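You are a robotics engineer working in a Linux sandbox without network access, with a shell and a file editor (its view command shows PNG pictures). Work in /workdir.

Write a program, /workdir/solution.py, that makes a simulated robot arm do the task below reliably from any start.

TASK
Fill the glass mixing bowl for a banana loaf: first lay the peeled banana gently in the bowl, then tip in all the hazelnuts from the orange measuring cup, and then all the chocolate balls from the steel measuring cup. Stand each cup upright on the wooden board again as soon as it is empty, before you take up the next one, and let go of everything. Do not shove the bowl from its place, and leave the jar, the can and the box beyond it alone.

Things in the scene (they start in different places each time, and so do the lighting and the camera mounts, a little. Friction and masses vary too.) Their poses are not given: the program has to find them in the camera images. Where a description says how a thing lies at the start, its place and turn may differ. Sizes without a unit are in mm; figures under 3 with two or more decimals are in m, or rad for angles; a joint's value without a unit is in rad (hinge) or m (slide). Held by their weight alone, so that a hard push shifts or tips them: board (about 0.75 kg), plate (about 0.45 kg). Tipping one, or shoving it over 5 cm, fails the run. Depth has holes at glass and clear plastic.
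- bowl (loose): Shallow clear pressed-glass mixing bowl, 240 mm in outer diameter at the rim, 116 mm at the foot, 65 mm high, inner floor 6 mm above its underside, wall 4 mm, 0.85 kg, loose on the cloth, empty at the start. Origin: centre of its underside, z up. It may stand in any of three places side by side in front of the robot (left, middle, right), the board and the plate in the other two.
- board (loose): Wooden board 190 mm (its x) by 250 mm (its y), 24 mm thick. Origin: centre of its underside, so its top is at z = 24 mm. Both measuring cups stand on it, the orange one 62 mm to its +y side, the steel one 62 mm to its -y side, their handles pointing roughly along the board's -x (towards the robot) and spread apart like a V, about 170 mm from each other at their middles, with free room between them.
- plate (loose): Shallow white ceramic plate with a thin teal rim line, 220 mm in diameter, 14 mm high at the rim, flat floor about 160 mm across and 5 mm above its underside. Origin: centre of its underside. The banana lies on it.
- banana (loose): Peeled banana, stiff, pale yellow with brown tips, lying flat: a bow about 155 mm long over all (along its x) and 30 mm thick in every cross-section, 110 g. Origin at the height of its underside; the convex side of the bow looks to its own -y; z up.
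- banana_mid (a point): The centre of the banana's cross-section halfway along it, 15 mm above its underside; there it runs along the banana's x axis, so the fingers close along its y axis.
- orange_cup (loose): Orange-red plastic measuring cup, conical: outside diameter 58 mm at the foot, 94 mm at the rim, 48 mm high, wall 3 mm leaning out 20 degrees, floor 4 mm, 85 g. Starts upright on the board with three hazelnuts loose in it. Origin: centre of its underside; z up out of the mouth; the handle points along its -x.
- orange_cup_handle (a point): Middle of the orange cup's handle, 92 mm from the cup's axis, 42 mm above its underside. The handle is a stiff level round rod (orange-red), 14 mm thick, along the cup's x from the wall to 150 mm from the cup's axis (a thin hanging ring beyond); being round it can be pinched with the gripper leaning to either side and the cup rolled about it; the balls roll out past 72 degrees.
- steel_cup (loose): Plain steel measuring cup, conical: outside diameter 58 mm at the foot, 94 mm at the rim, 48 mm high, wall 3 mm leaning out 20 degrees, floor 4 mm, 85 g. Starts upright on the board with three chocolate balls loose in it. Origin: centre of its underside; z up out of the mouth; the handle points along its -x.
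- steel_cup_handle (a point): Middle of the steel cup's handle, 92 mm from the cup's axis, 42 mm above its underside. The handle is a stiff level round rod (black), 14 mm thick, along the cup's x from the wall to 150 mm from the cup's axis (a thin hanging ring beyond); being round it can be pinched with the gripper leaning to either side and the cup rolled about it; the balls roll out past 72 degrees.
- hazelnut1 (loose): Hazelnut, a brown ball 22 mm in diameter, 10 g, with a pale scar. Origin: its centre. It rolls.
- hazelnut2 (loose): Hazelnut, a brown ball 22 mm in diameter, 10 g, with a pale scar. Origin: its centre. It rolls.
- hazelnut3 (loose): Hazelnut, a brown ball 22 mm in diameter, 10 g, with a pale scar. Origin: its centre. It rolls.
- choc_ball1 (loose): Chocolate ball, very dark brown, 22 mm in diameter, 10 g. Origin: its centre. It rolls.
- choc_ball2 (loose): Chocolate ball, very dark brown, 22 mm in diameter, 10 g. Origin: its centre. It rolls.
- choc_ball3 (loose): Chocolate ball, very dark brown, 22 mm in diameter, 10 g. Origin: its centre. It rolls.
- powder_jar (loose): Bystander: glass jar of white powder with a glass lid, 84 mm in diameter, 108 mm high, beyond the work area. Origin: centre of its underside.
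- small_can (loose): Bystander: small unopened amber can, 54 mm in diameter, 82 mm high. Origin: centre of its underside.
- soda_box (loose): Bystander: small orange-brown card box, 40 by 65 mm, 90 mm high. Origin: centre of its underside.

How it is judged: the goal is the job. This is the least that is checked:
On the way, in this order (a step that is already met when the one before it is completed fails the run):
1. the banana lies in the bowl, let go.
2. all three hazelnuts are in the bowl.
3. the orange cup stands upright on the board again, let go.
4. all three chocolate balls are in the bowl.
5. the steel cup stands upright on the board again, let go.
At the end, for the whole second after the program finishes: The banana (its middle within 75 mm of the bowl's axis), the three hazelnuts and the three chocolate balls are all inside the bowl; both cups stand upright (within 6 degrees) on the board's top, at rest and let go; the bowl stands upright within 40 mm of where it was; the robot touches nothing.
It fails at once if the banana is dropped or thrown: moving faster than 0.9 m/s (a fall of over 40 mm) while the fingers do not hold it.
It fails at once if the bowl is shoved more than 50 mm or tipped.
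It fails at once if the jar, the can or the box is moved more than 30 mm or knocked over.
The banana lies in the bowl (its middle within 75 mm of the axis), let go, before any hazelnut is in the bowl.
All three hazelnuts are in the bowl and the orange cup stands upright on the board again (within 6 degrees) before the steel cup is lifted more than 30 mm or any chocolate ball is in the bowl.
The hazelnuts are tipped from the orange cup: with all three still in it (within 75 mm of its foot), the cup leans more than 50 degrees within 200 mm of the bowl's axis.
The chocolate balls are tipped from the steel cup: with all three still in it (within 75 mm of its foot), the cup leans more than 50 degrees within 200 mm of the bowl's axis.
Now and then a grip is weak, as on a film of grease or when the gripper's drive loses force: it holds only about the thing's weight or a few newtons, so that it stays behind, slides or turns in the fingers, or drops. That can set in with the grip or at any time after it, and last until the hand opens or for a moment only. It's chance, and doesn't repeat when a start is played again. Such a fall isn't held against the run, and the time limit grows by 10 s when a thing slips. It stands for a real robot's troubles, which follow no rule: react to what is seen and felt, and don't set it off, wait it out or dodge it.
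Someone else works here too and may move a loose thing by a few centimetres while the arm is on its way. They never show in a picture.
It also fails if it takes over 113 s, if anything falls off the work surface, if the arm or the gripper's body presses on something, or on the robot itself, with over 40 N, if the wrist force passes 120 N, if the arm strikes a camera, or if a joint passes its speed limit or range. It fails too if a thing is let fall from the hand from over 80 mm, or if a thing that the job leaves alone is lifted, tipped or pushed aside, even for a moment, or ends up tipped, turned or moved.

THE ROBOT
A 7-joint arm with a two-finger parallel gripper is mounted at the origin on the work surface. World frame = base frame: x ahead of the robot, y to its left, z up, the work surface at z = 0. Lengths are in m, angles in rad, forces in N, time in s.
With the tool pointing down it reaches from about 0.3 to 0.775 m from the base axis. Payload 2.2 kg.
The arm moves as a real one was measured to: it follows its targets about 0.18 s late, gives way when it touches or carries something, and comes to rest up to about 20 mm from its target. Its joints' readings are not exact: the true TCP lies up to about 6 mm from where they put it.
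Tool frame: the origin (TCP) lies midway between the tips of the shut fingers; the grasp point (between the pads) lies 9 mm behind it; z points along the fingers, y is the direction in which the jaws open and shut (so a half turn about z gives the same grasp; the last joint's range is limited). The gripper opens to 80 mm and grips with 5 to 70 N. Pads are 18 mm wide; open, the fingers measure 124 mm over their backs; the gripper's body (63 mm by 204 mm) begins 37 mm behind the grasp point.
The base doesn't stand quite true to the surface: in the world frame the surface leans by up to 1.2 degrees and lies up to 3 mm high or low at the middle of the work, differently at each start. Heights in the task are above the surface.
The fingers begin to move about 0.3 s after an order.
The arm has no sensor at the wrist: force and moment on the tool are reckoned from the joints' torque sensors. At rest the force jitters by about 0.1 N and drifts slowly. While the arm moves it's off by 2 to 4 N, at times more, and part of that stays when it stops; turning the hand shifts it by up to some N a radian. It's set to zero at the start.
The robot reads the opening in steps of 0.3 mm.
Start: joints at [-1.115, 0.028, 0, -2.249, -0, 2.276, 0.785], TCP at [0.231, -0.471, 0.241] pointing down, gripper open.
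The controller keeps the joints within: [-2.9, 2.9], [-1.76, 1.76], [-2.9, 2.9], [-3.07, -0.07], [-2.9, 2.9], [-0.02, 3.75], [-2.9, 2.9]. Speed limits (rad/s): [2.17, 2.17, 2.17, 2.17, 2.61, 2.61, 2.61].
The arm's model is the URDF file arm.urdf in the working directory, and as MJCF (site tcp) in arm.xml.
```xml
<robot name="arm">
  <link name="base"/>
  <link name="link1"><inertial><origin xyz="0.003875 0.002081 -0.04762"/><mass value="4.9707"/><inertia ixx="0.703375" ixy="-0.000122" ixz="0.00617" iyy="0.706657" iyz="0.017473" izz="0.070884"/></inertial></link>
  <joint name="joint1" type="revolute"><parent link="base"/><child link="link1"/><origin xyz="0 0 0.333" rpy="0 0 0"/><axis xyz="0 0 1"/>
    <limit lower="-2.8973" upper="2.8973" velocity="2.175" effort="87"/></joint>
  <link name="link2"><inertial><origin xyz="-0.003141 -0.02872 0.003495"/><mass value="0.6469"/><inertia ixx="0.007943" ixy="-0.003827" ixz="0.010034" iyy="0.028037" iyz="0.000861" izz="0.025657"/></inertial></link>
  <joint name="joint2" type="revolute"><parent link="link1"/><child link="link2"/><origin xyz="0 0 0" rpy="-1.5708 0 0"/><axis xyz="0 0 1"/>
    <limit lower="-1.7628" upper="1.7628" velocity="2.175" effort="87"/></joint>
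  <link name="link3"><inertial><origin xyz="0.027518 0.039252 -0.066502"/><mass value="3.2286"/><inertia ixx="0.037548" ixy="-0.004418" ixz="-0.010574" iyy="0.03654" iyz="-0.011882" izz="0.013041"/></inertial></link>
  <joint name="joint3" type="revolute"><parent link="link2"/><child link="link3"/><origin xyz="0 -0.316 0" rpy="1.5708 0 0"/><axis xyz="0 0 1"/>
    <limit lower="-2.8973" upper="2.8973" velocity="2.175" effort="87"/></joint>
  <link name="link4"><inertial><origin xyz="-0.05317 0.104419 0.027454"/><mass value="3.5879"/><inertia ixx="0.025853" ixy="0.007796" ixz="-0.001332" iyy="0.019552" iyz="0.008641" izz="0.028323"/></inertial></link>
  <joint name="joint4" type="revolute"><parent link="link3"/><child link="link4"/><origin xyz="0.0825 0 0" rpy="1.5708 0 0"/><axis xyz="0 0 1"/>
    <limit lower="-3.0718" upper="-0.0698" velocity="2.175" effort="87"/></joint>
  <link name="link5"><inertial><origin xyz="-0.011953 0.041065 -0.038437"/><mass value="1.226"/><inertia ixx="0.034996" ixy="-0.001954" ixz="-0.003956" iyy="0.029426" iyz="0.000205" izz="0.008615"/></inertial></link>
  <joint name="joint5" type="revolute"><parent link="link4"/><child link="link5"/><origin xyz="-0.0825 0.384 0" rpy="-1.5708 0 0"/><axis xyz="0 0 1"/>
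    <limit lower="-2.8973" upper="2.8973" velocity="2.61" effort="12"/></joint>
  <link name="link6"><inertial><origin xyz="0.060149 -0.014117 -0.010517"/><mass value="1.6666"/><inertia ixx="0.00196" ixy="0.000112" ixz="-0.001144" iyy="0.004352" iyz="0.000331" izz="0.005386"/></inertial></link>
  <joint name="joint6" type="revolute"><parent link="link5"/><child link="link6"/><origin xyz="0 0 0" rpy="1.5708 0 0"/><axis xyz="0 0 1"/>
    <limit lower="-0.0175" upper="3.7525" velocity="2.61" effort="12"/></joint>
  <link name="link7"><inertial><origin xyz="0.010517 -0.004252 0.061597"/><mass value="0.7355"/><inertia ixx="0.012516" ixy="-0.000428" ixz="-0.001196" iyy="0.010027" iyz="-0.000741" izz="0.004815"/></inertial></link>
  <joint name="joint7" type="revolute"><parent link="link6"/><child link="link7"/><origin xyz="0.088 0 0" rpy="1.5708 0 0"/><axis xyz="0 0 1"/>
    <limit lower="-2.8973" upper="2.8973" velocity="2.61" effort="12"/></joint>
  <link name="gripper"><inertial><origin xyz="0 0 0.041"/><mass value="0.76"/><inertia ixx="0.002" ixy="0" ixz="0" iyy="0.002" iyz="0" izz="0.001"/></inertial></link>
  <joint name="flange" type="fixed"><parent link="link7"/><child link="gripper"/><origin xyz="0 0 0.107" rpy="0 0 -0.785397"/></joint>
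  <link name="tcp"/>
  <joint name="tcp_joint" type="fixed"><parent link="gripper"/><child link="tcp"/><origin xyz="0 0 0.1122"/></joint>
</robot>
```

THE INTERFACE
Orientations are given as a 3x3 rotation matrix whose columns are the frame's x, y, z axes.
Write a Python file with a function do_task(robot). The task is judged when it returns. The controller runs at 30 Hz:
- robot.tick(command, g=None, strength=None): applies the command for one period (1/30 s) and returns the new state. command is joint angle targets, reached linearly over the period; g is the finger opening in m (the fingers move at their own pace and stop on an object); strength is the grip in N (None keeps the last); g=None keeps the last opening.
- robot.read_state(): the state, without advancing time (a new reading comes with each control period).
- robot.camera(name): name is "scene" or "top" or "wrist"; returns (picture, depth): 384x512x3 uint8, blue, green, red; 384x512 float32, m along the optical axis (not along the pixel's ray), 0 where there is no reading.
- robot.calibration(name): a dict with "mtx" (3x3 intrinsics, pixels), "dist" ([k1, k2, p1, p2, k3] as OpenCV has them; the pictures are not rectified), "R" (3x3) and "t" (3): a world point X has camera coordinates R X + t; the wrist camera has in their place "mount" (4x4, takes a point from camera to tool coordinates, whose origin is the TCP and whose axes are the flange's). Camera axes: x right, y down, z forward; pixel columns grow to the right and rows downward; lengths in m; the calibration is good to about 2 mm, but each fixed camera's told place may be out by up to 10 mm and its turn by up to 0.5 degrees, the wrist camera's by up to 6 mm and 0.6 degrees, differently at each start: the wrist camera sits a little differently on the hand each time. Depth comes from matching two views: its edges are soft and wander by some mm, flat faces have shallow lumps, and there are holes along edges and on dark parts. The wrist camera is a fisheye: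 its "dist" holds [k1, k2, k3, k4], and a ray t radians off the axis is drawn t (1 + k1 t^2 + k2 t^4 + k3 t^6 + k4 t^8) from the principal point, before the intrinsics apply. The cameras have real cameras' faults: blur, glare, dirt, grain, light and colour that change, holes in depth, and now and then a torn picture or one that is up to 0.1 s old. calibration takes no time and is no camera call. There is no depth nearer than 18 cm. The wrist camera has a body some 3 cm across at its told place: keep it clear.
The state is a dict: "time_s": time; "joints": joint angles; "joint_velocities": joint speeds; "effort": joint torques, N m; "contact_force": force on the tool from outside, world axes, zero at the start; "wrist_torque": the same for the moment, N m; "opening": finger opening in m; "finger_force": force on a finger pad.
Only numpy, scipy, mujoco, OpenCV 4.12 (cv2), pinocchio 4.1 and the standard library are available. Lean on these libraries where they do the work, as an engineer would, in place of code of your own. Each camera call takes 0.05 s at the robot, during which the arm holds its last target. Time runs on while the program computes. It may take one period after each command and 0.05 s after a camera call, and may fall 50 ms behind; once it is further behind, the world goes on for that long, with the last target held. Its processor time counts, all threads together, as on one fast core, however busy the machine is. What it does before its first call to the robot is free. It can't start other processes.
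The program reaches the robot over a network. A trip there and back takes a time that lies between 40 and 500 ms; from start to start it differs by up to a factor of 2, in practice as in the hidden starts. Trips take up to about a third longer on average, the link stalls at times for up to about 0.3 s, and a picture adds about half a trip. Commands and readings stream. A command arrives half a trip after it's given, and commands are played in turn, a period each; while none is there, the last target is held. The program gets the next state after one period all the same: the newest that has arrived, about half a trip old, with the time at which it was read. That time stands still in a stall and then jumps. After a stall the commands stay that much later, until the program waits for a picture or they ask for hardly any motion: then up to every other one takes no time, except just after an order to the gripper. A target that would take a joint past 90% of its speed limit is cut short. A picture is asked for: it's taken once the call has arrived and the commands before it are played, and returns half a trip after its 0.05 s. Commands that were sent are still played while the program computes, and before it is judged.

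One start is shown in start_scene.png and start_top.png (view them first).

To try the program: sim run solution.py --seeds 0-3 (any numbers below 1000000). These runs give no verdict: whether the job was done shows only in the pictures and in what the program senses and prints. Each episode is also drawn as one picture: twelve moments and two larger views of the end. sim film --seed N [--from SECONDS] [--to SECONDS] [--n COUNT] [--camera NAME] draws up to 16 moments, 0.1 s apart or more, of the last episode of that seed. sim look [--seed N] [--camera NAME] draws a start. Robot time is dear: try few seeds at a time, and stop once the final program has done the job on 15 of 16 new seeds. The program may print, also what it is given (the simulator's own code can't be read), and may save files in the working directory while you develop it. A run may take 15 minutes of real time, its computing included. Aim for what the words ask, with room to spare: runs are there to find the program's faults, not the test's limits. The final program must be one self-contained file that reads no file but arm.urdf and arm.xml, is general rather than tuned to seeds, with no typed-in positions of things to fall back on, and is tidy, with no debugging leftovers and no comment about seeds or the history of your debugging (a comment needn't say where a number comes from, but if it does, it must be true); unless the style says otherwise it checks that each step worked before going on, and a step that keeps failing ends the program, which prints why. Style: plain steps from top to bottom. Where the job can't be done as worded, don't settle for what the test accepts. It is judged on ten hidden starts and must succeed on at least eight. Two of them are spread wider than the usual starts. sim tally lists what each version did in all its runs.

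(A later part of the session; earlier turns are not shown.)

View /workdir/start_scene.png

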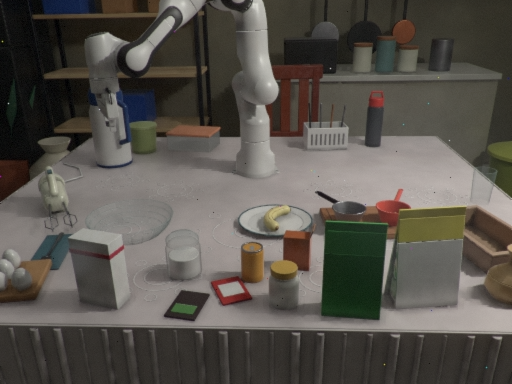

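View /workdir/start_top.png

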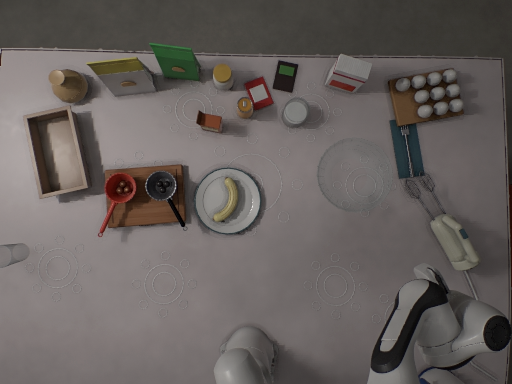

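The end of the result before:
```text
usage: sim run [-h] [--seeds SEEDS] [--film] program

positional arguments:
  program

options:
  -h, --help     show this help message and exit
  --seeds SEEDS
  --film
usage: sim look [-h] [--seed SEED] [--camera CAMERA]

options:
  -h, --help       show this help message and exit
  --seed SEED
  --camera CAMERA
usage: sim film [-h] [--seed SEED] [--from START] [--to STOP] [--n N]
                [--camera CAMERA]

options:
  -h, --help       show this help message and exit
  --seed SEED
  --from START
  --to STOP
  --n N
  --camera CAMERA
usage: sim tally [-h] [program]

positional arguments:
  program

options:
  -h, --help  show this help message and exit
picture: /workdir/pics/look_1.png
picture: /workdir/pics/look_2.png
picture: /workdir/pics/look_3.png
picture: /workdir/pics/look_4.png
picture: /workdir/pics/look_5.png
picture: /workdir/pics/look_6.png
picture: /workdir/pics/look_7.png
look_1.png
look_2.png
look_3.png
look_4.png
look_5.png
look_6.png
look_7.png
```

```bash
cd /workdir; python3 -c "
import cv2,numpy as np
I=[cv2.imread(f'pics/look_{i}.png') for i in range(1,8)]
print([i.shape for i in I])
cv2.imwrite('m.png',np.vstack([np.hstack(I[0:3]),np.hstack(I[3:6])]))"
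```

View /workdir/m.png

View /workdir/pics/look_7.png

```text
[(384, 512, 3), (384, 512, 3), (384, 512, 3), (384, 512, 3), (384, 512, 3), (384, 512, 3), (384, 512, 3)]
```

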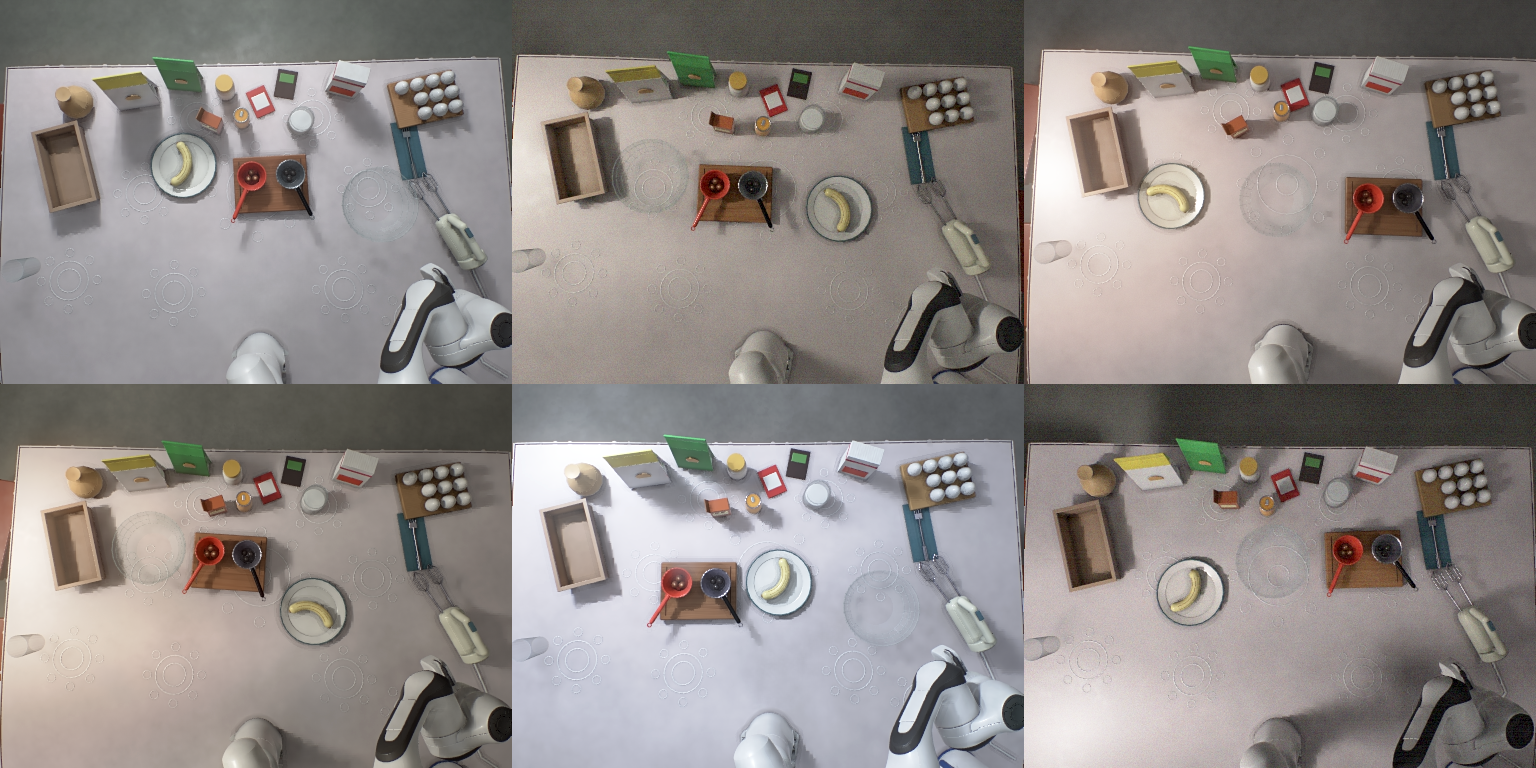

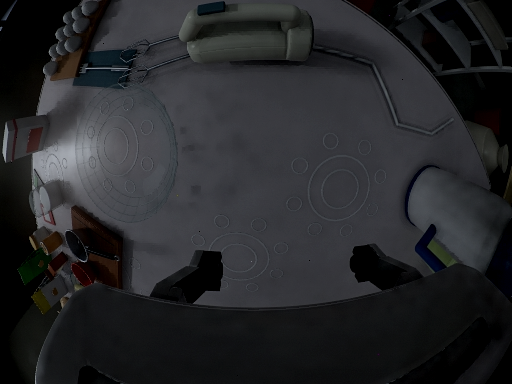

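```bash
cd /workdir; mkdir -p data; cat > probe0.py <<'E'
import numpy as np, pickle, time, os
def do_task(robot):
    s=robot.read_state(); print(s)
    D={'cal':{n:robot.calibration(n) for n in('top','scene','wrist')},'s':s}
    for n in('top','scene','wrist'):
        D[n]=[]
        for i in range(3 if n=='top' else 1):
            D[n].append(robot.camera(n)); print(n,robot.read_state()['time_s'])
    print(D['cal'])
    k=len(os.listdir('data'))
    pickle.dump(D,open(f'data/p0_{os.getpid()}_{time.time():.0f}.pkl','wb'))
E
time sim run probe0.py --seeds 1-3; ls data
```

```text
seed 1: ran (2.73 s)
  peaks (forces smoothed over 0.04 s; joint_speed as a share of its limit): {'wrist_N': 0.09, 'joint_speed': 0.0}
  printed:
    {'time_s': 0.0, 'joints': array([-1.11509933e+00,  3.05753043e-02,  1.00829542e-04, -2.24967605e+00,
            1.09285678e-06,  2.27625477e+00,  7.85398208e-01]), 'joint_velocities': array([-0.00119532, -0.00057178,  0.00160105,  0.0003606 ,  0.00078265,
            0.0004521 ,  0.0006911 ]), 'effort': array([ 4.47235089e-01, -2.96169747e+01,  4.82279622e-01,  2.13702813e+01,
            4.81728389e-01,  2.42943132e+00,  1.75493131e-02]), 'contact_force': array([0., 0., 0.]), 'wrist_torque': array([ 0.00648325, -0.01483337,  0.0043886 ]), 'finger_force': 0.0, 'opening': 0.080367}
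    top 0.1917
    top 0.4917
    top 0.7667
    scene 1.0583
    wrist 1.35
    {'top': {'mtx': array([[379.12,   0.  , 252.14],
           [  0.  , 379.12, 172.94],
           [  0.  ,   0.  ,   1.  ]]), 'dist': array([ 0.16, -0.22,  0.  ,  0.  ,  0.  ]), 'R': array([[-0.02005779, -0.99979071, -0.00402778],
           [-0.99686035,  0.02030732, -0.07653144],
           [ 0.07659721,  0.00248008, -0.99705903]]), 't': array([0.03902819, 0.58016637, 1.26015029])}, 'scene': {'mtx': array([[473.49333333,   0.        , 251.12666667],
           [  0.        , 473.49333333, 210.38      ],
           [  0.        ,   0.        ,   1.        ]]), 'dist': array([0.0107, 0.    , 0.    , 0.    , 0.    ]), 'R': array([[-0.03157081,  0.99945333,  0.00981465],
           [ 0.39668839,  0.02154246, -0.91770052],
           [-0.91741027, -0.02507919, -0.39715164]]), 't': array([-0.01244211, -0.18031435,  1.84812003])}, 'wrist': {'mtx': array([[197.6256,   0.    , 255.1352],
           [  0.    , 197.7024, 193.0424],
           [  0.    ,   0.    ,   1.    ]]), 'dist': array([-0.02242,  0.00425, -0.00316,  0.00027]), 'mount': array([[ 2.54464533e-05, -9.44957956e-01, -3.27191778e-01,
             7.04432878e-02],
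           [ 9.99999964e-01,  1.10987185e-04, -2.42768238e-04,
            -2.34703213e-02],
           [ 2.65719873e-04, -3.27191761e-01,  9.44957926e-01,
            -9.19439008e-02],
           [ 0.00000000e+00,  0.00000000e+00,  0.00000000e+00,
             1.00000000e+00]])}}
seed 2: ran (3.37 s)
  peaks (forces smoothed over 0.04 s; joint_speed as a share of its limit): {'wrist_N': 0.08, 'joint_speed': 0.0}
  printed:
    {'time_s': 0.0, 'joints': array([-1.11509359e+00,  3.05722700e-02,  1.03748301e-04, -2.24967457e+00,
           -3.66231762e-06,  2.27625788e+00,  7.85401277e-01]), 'joint_velocities': array([ 8.55909301e-04,  7.83643546e-04,  5.91540658e-04, -1.00199753e-03,
            6.46269044e-04,  4.75860818e-04,  5.75817946e-05]), 'effort': array([-2.83519190e-01, -2.95264063e+01, -2.40757132e-01,  2.14061207e+01,
            4.84433252e-01,  2.43526820e+00,  5.82044941e-03]), 'contact_force': array([0., 0., 0.]), 'wrist_torque': array([ 0.00163278,  0.00851834, -0.00463941]), 'finger_force': 0.0, 'opening': 0.080367}
    top 0.275
    top 0.7167
    top 1.1167
    scene 1.5333
    wrist 1.95
    {'top': {'mtx': array([[379.12,   0.  , 252.14],
           [  0.  , 379.12, 172.94],
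           [  0.  ,   0.  ,   1.  ]]), 'dist': array([ 0.16, -0.22,  0.  ,  0.  ,  0.  ]), 'R': array([[ 0.01387822, -0.99985686,  0.00967796],
           [-0.9954482 , -0.01472842, -0.09415922],
           [ 0.09428828, -0.00832715, -0.99551011]]), 't': array([3.61911752e-04, 5.92732618e-01, 1.25821186e+00])}, 'scene': {'mtx': array([[473.49333333,   0.        , 251.12666667],
           [  0.        , 473.49333333, 210.38      ],
           [  0.        ,   0.        ,   1.        ]]), 'dist': array([0.0107, 0.    , 0.    , 0.    , 0.    ]), 'R': array([[-0.05939817,  0.99822305, -0.00475431],
           [ 0.42871962,  0.02120881, -0.90318861],
           [-0.90148286, -0.05568602, -0.42921757]]), 't': array([ 0.02498993, -0.20261593,  1.86363477])}, 'wrist': {'mtx': array([[197.6256,   0.    , 255.1352],
           [  0.    , 197.7024, 193.0424],
           [  0.    ,   0.    ,   1.    ]]), 'dist': array([-0.02242,  0.00425, -0.00316,  0.00027]), 'mount': array([[ 2.54464533e-05, -9.44957956e-01, -3.27191778e-01,
             7.04482440e-02],
           [ 9.99999964e-01,  1.10987185e-04, -2.42768238e-04,
            -2.34727849e-02],
           [ 2.65719873e-04, -3.27191761e-01,  9.44957926e-01,
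            -9.19373589e-02],
           [ 0.00000000e+00,  0.00000000e+00,  0.00000000e+00,
             1.00000000e+00]])}}
seed 3: ran (2.98 s)
  peaks (forces smoothed over 0.04 s; joint_speed as a share of its limit): {'wrist_N': 0.08, 'joint_speed': 0.0}
  printed:
    {'time_s': 0.0, 'joints': array([-1.11509724e+00,  3.05659188e-02,  9.93460225e-05, -2.24968331e+00,
            6.94174660e-06,  2.27625384e+00,  7.85402484e-01]), 'joint_velocities': array([ 1.36430664e-04,  1.04004371e-03, -3.71888017e-04, -5.86153192e-04,
            2.35237571e-04, -7.01572598e-04, -8.82783496e-05]), 'effort': array([-5.83728444e-01, -2.98381907e+01, -5.38252827e-01,  2.12419203e+01,
            4.81575605e-01,  2.41658329e+00,  2.07120804e-02]), 'contact_force': array([0., 0., 0.]), 'wrist_torque': array([-0.00431488, -0.00599847, -0.0091727 ]), 'finger_force': 0.0, 'opening': 0.080367}
    top 0.225
    top 0.575
    top 0.9
    scene 1.2333
    wrist 1.5833
    {'top': {'mtx': array([[379.12,   0.  , 252.14],
           [  0.  , 379.12, 172.94],
           [  0.  ,   0.  ,   1.  ]]), 'dist': array([ 0.16, -0.22,  0.  ,  0.  ,  0.  ]), 'R': array([[ 0.02370553, -0.99965968, -0.01088913],
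           [-0.9964969 , -0.02275393, -0.0804748 ],
           [ 0.08019964,  0.01275868, -0.99669716]]), 't': array([0.01689333, 0.56631779, 1.2633084 ])}, 'scene': {'mtx': array([[473.49333333,   0.        , 251.12666667],
           [  0.        , 473.49333333, 210.38      ],
           [  0.        ,   0.        ,   1.        ]]), 'dist': array([0.0107, 0.    , 0.    , 0.    , 0.    ]), 'R': array([[-0.05419753,  0.99852384, -0.00357273],
           [ 0.44579649,  0.02099487, -0.8948881 ],
           [-0.89349209, -0.05009344, -0.4462763 ]]), 't': array([ 0.02416596, -0.21674443,  1.85871502])}, 'wrist': {'mtx': array([[197.6256,   0.    , 255.1352],
           [  0.    , 197.7024, 193.0424],
           [  0.    ,   0.    ,   1.    ]]), 'dist': array([-0.02242,  0.00425, -0.00316,  0.00027]), 'mount': array([[ 2.54464533e-05, -9.44957956e-01, -3.27191778e-01,
             7.04456852e-02],
           [ 9.99999964e-01,  1.10987185e-04, -2.42768238e-04,
            -2.34699936e-02],
           [ 2.65719873e-04, -3.27191761e-01,  9.44957926e-01,
            -9.19456999e-02],
           [ 0.00000000e+00,  0.00000000e+00,  0.00000000e+00,
             1.00000000e+00]])}}
3 run
p0_1325_1799226118.pkl
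p0_1326_1799226118.pkl
p0_1328_1799226118.pkl

real	0m7.116s
user	0m0.023s
sys	0m0.008s
```

```bash
cd /workdir; cat > v0.py <<'E'
import pickle,glob,cv2,numpy as np
rows=[]
for f in sorted(glob.glob('data/p0*')):
    D=pickle.load(open(f,'rb')); r=[]
    for n in('top','scene'):
        im,d=D[n][0]; c=D['cal'][n]
        u,v=np.meshgrid(np.arange(512.),np.arange(384.))
        p=cv2.undistortPoints(np.stack([u,v],-1).reshape(-1,1,2),c['mtx'],c['dist']).reshape(384,512,2)
        X=(np.dstack([p,np.ones((384,512))])*d[...,None]-c['t'])@c['R']
        h=cv2.applyColorMap(np.clip((X[...,2]+.02)/.12*255,0,255).astype('u1'),cv2.COLORMAP_JET);h[d==0]=0
        r.append(h)
    im,d=D['wrist'][0]
    h=cv2.applyColorMap(np.clip(d/.6*255,0,255).astype('u1'),cv2.COLORMAP_JET);h[d==0]=0
    r.append(h);rows.append(np.hstack(r))
cv2.imwrite('m.png',np.vstack(rows))
E
python3 v0.py
```

View /workdir/m.png

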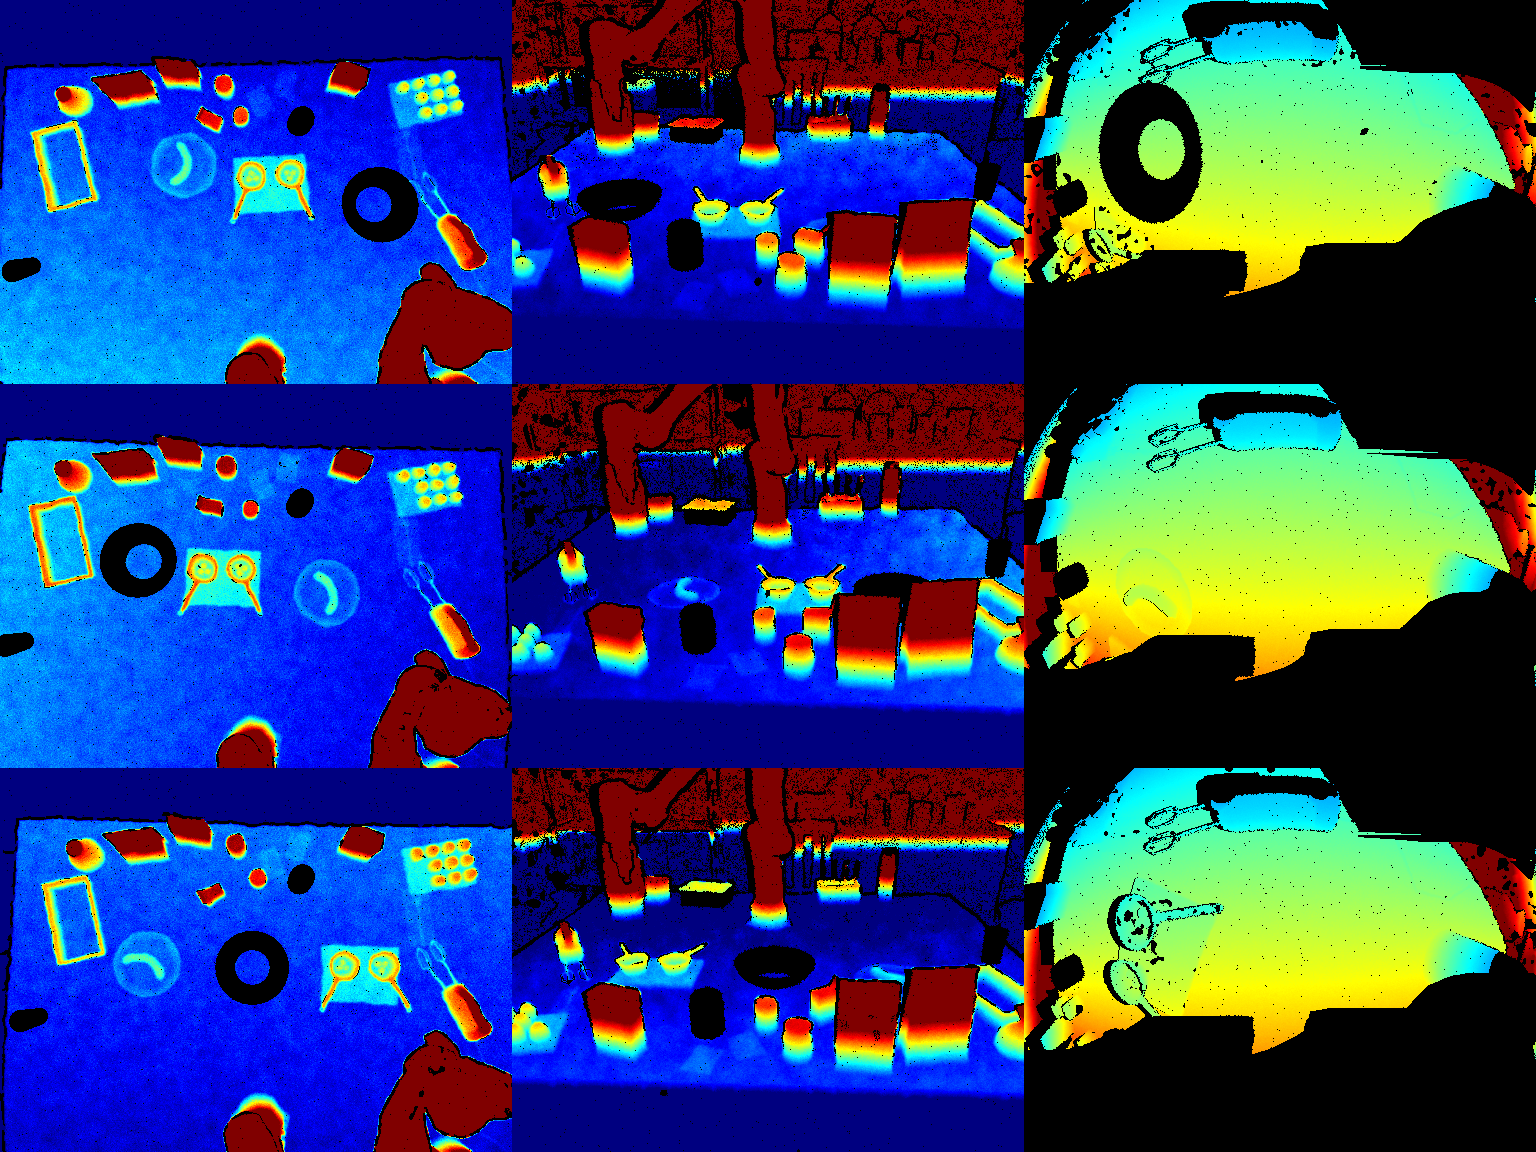

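```bash
cd /workdir; cat > probe1.py <<'E'
import numpy as np, pickle, time, os, mujoco
from scipy.spatial.transform import Rotation as Rot
M=mujoco.MjModel.from_xml_path('arm.xml');Dt=mujoco.MjData(M)
def fk(q):
    Dt.qpos[:]=q;mujoco.mj_kinematics(M,Dt);return Dt.site_xpos[0].copy(),Dt.site_xmat[0].reshape(3,3).copy()
def ik(p,R,q):
    q=q.copy();J=np.zeros((6,7))
    for i in range(50):
        a,B=fk(q);mujoco.mj_comPos(M,Dt);mujoco.mj_jacSite(M,Dt,J[:3],J[3:],0)
        e=np.r_[p-a,Rot.from_matrix(R@B.T).as_rotvec()]
        if abs(e).max()<1e-5:break
        q+=J.T@np.linalg.solve(J@J.T+1e-4*np.eye(6),e)
    return q
def down(y): return Rot.from_euler('z',y).as_matrix()@np.diag([1,-1,-1.])
def do_task(robot):
    s=robot.read_state()
    D={'cal':{n:robot.calibration(n) for n in('top','scene','wrist')},'log':[],'pics':[]}
    q=s['joints'].copy()
    def pic(n):
        im=robot.camera(n);s=robot.tick(q);D['pics'].append((n,im,s))
    def go(p,R,T,hold=1.2,g=None):
        nonlocal q
        p0,R0=fk(q);w=Rot.from_matrix(R@R0.T).as_rotvec();n=int(T*30)
        for i in range(1,n+int(hold*30)):
            u=min(1,i/n);u=u**3*(10-15*u+6*u*u)
            q=ik(p0+u*(p-p0),Rot.from_rotvec(u*w).as_matrix()@R0,q)
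            s=robot.tick(q,g);D['log'].append((q.copy(),s))
        print(np.round((fk(s['joints'])[0]-p)*1e3,1),np.round(s['joints']-q,4),s['contact_force'].round(1))
    pic('top');pic('wrist')
    go(np.array([.35,-.2,.26]),down(-.4),1.6);pic('wrist')
    for y in(-.3,0,.3):
        go(np.array([.5,y,.2]),down(0),1.6);pic('wrist');pic('top')
    go(np.array([.5,.3,.15]),down(0),1,g=0.04);pic('wrist')
    go(np.array([.5,0,.15]),down(0),1.6,g=0.0);pic('wrist');pic('scene')
    pickle.dump(D,open(f'data/p1_{os.getpid()}.pkl','wb'))
E
sim run probe1.py --seeds 1-3
cat > v1.py <<'E'
import pickle,glob,cv2,numpy as np
for k,f in enumerate(sorted(glob.glob('data/p1*'))):
    D=pickle.load(open(f,'rb')); r=[];r2=[]
    for n,(im,d),s in D['pics']:
        if n!='wrist':continue
        h=cv2.applyColorMap(np.clip((d-.15)/.25*255,0,255).astype('u1'),cv2.COLORMAP_JET);h[d==0]=0
        r.append(im);r2.append(h)
    cv2.imwrite(f'm{k}.png',np.vstack([np.hstack(r[1:4]),np.hstack(r2[1:4]),np.hstack(r[4:7]),np.hstack(r2[4:7])]))
E
python3 v1.py
```

View /workdir/m0.png

View /workdir/m1.png

```text
seed 1: ran (21.33 s)
  peaks (forces smoothed over 0.04 s; joint_speed as a share of its limit): {'wrist_N': 1.4, 'joint_speed': 0.34}
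  printed:
    [ 4.2 -3.8 -6.2] [ 0.0011  0.0318  0.0011  0.0111 -0.0239  0.017   0.0319] [ 1.2  3.5 -0.7]
    [-1.8  6.5 -5. ] [ 0.0027 -0.0065  0.0016 -0.0255  0.0143  0.0232  0.018 ] [0.8 4.4 0.9]
    [ 2.7 -0.4 -6.1] [ 0.0004  0.0309 -0.0017  0.0217 -0.0176 -0.0154 -0.0133] [1.3 4.3 0.4]
    [-5.1 -1.6 -4.3] [-0.0036 -0.0114 -0.0022 -0.0283  0.0224  0.0273 -0.0297] [1.1 4.1 1.3]
    [-5.6 -2.7 -3.3] [-0.0131  0.0006  0.0099 -0.0091  0.0207 -0.0092 -0.0302] [1.4 3.8 0. ]
    [ 3.3  1.2 -7.5] [ 0.      0.0366  0.0012  0.0252 -0.0286 -0.0154  0.034 ] [2.  3.2 0.4]
seed 2: ran (22.88 s)
  peaks (forces smoothed over 0.04 s; joint_speed as a share of its limit): {'wrist_N': 2.22, 'joint_speed': 0.35}
  printed:
    [ 4.2 -3.9 -6.2] [ 0.0009  0.0318  0.001   0.0111 -0.0239  0.017   0.0317] [ 0.8 -0.1 -0.3]
    [-1.9  6.5 -5. ] [ 0.0027 -0.0066  0.0015 -0.0256  0.0143  0.0232  0.018 ] [-0.4  1.2  0.7]
    [ 2.7 -0.7 -6.1] [-0.      0.031  -0.0018  0.0218 -0.0176 -0.0153 -0.0137] [-0.8 -0.   0.4]
    [-5.1 -1.6 -4.3] [-0.0035 -0.0114 -0.0022 -0.0283  0.0224  0.0273 -0.0297] [-0.5  0.3  0. ]
    [-5.6 -2.7 -3.4] [-0.0131  0.0008  0.0099 -0.0091  0.0207 -0.0091 -0.0302] [ 0.6  1.  -0.1]
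    [ 3.3  1.9 -7.5] [ 0.0015  0.0365  0.0011  0.0252 -0.0283 -0.0156  0.0343] [ 0.   1.3 -0.5]
seed 3: ran (21.98 s)
  peaks (forces smoothed over 0.04 s; joint_speed as a share of its limit): {'wrist_N': 1.46, 'joint_speed': 0.35}
  printed:
    [ 4.2 -3.9 -6.2] [ 0.0009  0.0319  0.001   0.0111 -0.0239  0.017   0.0317] [-1.1 -1.1 -1.7]
    [-1.9  6.5 -5. ] [ 0.0027 -0.0066  0.0015 -0.0256  0.0143  0.0232  0.0179] [-0.4  0.  -1.3]
    [ 2.7 -0.4 -6.1] [ 0.0004  0.0309 -0.0017  0.0217 -0.0176 -0.0154 -0.0133] [-1.6 -0.3 -1.1]
    [-5.1 -1.6 -4.3] [-0.0036 -0.0114 -0.0022 -0.0283  0.0224  0.0273 -0.0297] [-2.  -0.2 -1.6]
    [-5.6 -2.7 -3.3] [-0.0131  0.0008  0.0099 -0.0091  0.0207 -0.0091 -0.0302] [-0.1 -0.6 -0.6]
    [ 3.3  1.2 -7.5] [ 0.      0.0366  0.0012  0.0252 -0.0286 -0.0154  0.034 ] [-0.9  0.7 -1.5]
seed 1 drawn, picture: /workdir/pics/film_6_1.png
seed 2 drawn, picture: /workdir/pics/film_6_2.png
seed 3 drawn, picture: /workdir/pics/film_6_3.png
3 run
```

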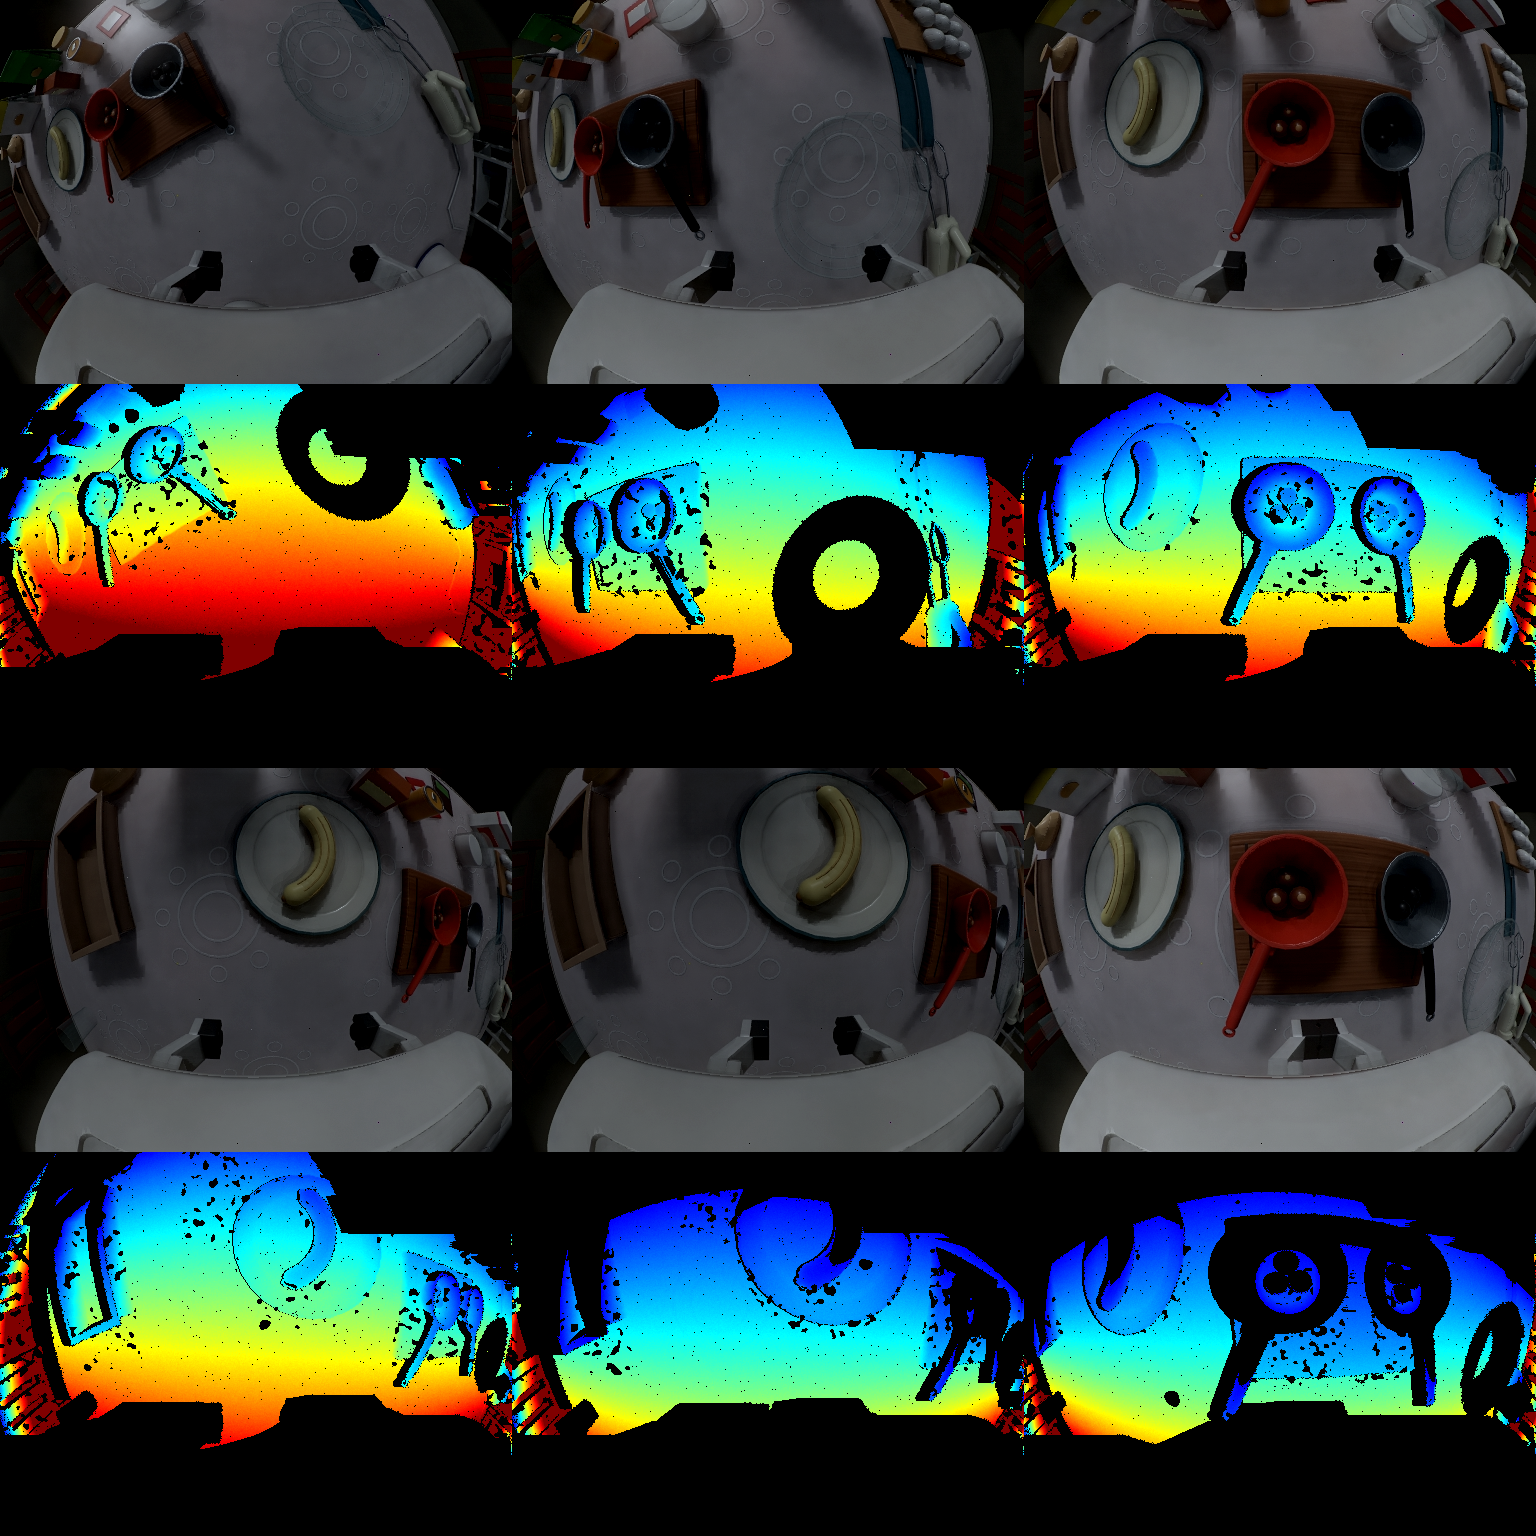

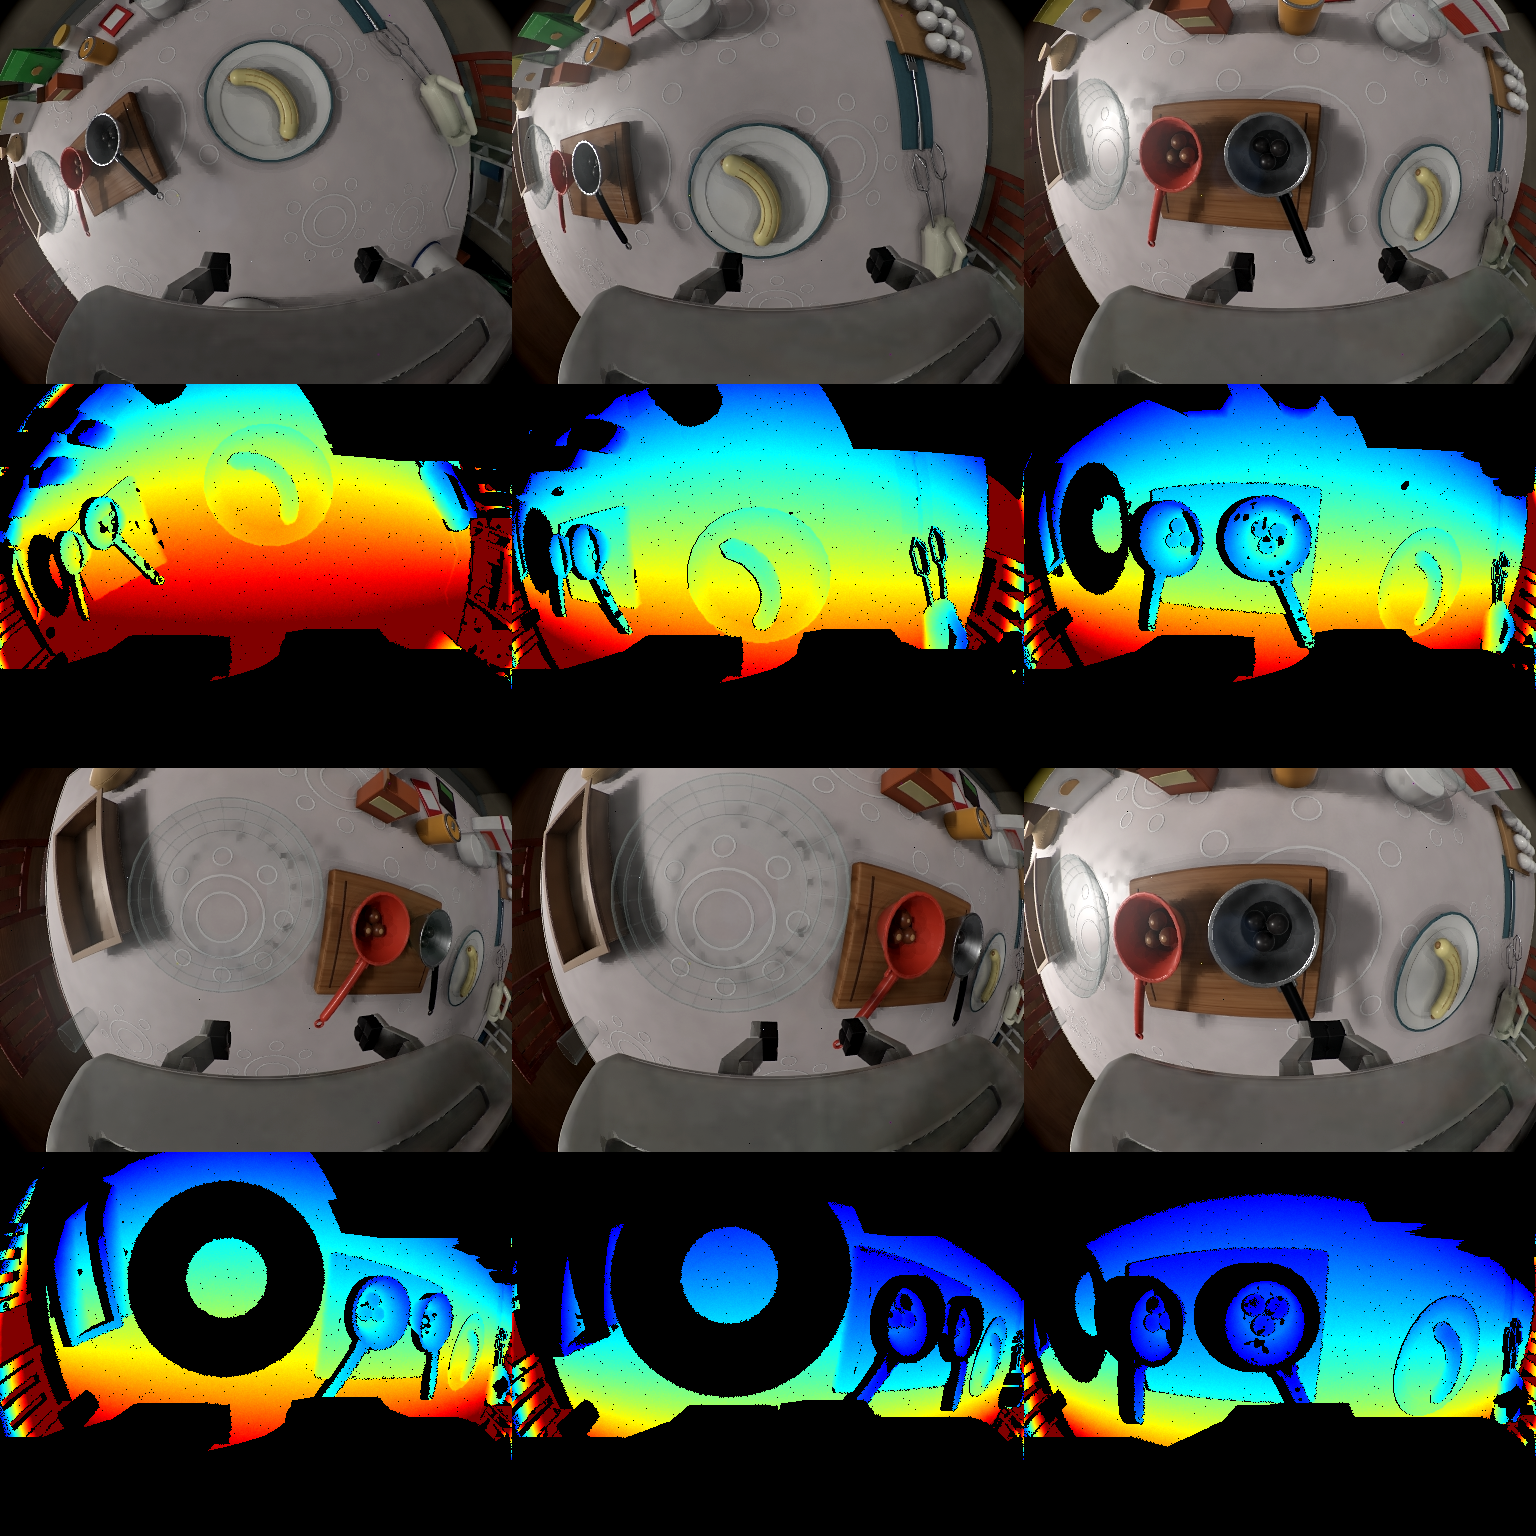

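```bash
cd /workdir; python3 -c "import matplotlib; print(matplotlib.__version__)"; cat > plot.py <<'E'
import cv2,numpy as np
def plot(rows,fn,W=1500,H=180):
    out=[]
    for name,t,ys in rows:
        im=np.full((H,W,3),255,'u1');lo=min(np.min(y) for y in ys);hi=max(np.max(y) for y in ys)+1e-9
        f=lambda y:(H-8-(np.asarray(y)-lo)/(hi-lo)*(H-16))
        x=(np.asarray(t)-t[0])/(t[-1]-t[0])*(W-1)
        cv2.line(im,(0,int(f(0))),(W,int(f(0))),(180,180,180))
        for s in range(int(t[0])+1,int(t[-1])+1):
            xx=int((s-t[0])/(t[-1]-t[0])*(W-1));cv2.line(im,(xx,0),(xx,H),(230,230,230))
            if s%5==0:cv2.putText(im,str(s),(xx,H-3),0,.4,(0,0,0))
        for y,c in zip(ys,[(0,0,255),(0,150,0),(255,0,0),(0,0,0)]):
            cv2.polylines(im,[np.c_[x,f(y)].astype('i4')],0,c)
        cv2.putText(im,f'{name} {lo:.3f}..{hi:.3f}',(3,14),0,.5,(0,0,0));im[-1]=0;out.append(im)
    cv2.imwrite(fn,np.vstack(out))
E
cat > v2.py <<'E'
import pickle,glob,numpy as np
from plot import plot
D=pickle.load(open(sorted(glob.glob('data/p1*'))[0],'rb'))
Q=np.array([a for a,s in D['log']]);S=np.array([s['joints'] for a,s in D['log']]);T=np.array([s['time_s'] for a,s in D['log']])
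V=np.gradient(Q,axis=0)*30
k=np.arange(len(Q))
for L in range(5,18): print(L,np.std(S[L:]-Q[:-L],axis=0).round(4))
L=11
plot([(f'j{j+1}',k[:-L]/30,[S[L:,j]-Q[:-L,j],V[:-L,j]*.05]) for j in range(7)]+[('F',k/30,np.array([s['contact_force'] for a,s in D['log']]).T)],'m.png')
print(np.diff(T).round(3)[:80])
E
python3 v2.py
```

View /workdir/m.png

```text
5 [0.0339 0.0643 0.019  0.0625 0.0325 0.0237 0.0655]
6 [0.0281 0.058  0.0159 0.0564 0.0299 0.0225 0.0573]
7 [0.0224 0.0517 0.0129 0.0503 0.0273 0.0214 0.0493]
8 [0.0167 0.0453 0.0099 0.0443 0.0249 0.0203 0.0416]
9 [0.0113 0.0391 0.0071 0.0383 0.0227 0.0193 0.0345]
10 [0.007  0.033  0.0047 0.0326 0.0207 0.0184 0.0285]
11 [0.0066 0.0272 0.0037 0.0273 0.019  0.0175 0.0244]
12 [0.0106 0.022  0.0051 0.0227 0.0179 0.0169 0.0234]
13 [0.016  0.0181 0.0077 0.0195 0.0173 0.0164 0.0258]
14 [0.0217 0.0164 0.0106 0.0184 0.0173 0.0161 0.0308]
15 [0.0276 0.0176 0.0136 0.0197 0.0179 0.0159 0.0374]
16 [0.0335 0.0212 0.0167 0.0231 0.0191 0.016  0.0448]
17 [0.0394 0.0262 0.0197 0.0278 0.0207 0.0163 0.0527]
[0.042 0.025 0.042 0.025 0.033 0.042 0.033 0.033 0.017 0.033 0.05  0.033
 0.033 0.033 0.033 0.033 0.033 0.025 0.042 0.033 0.033 0.033 0.033 0.025
 0.033 0.042 0.    0.067 0.033 0.033 0.025 0.042 0.025 0.042 0.033 0.033
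 0.025 0.042 0.025 0.042 0.033 0.025 0.042 0.033 0.033 0.033 0.033 0.025
 0.033 0.042 0.033 0.033 0.017 0.042 0.042 0.025 0.042 0.025 0.042 0.025
 0.033 0.042 0.033 0.033 0.033 0.033 0.025 0.033 0.042 0.033 0.033 0.033
 0.033 0.025 0.042 0.033 0.033 0.017 0.05  0.033]
Traceback (most recent call last):
  File "<string>", line 1, in <module>
    import matplotlib; print(matplotlib.__version__)
    ^^^^^^^^^^^^^^^^^
ModuleNotFoundError: No module named 'matplotlib'
```

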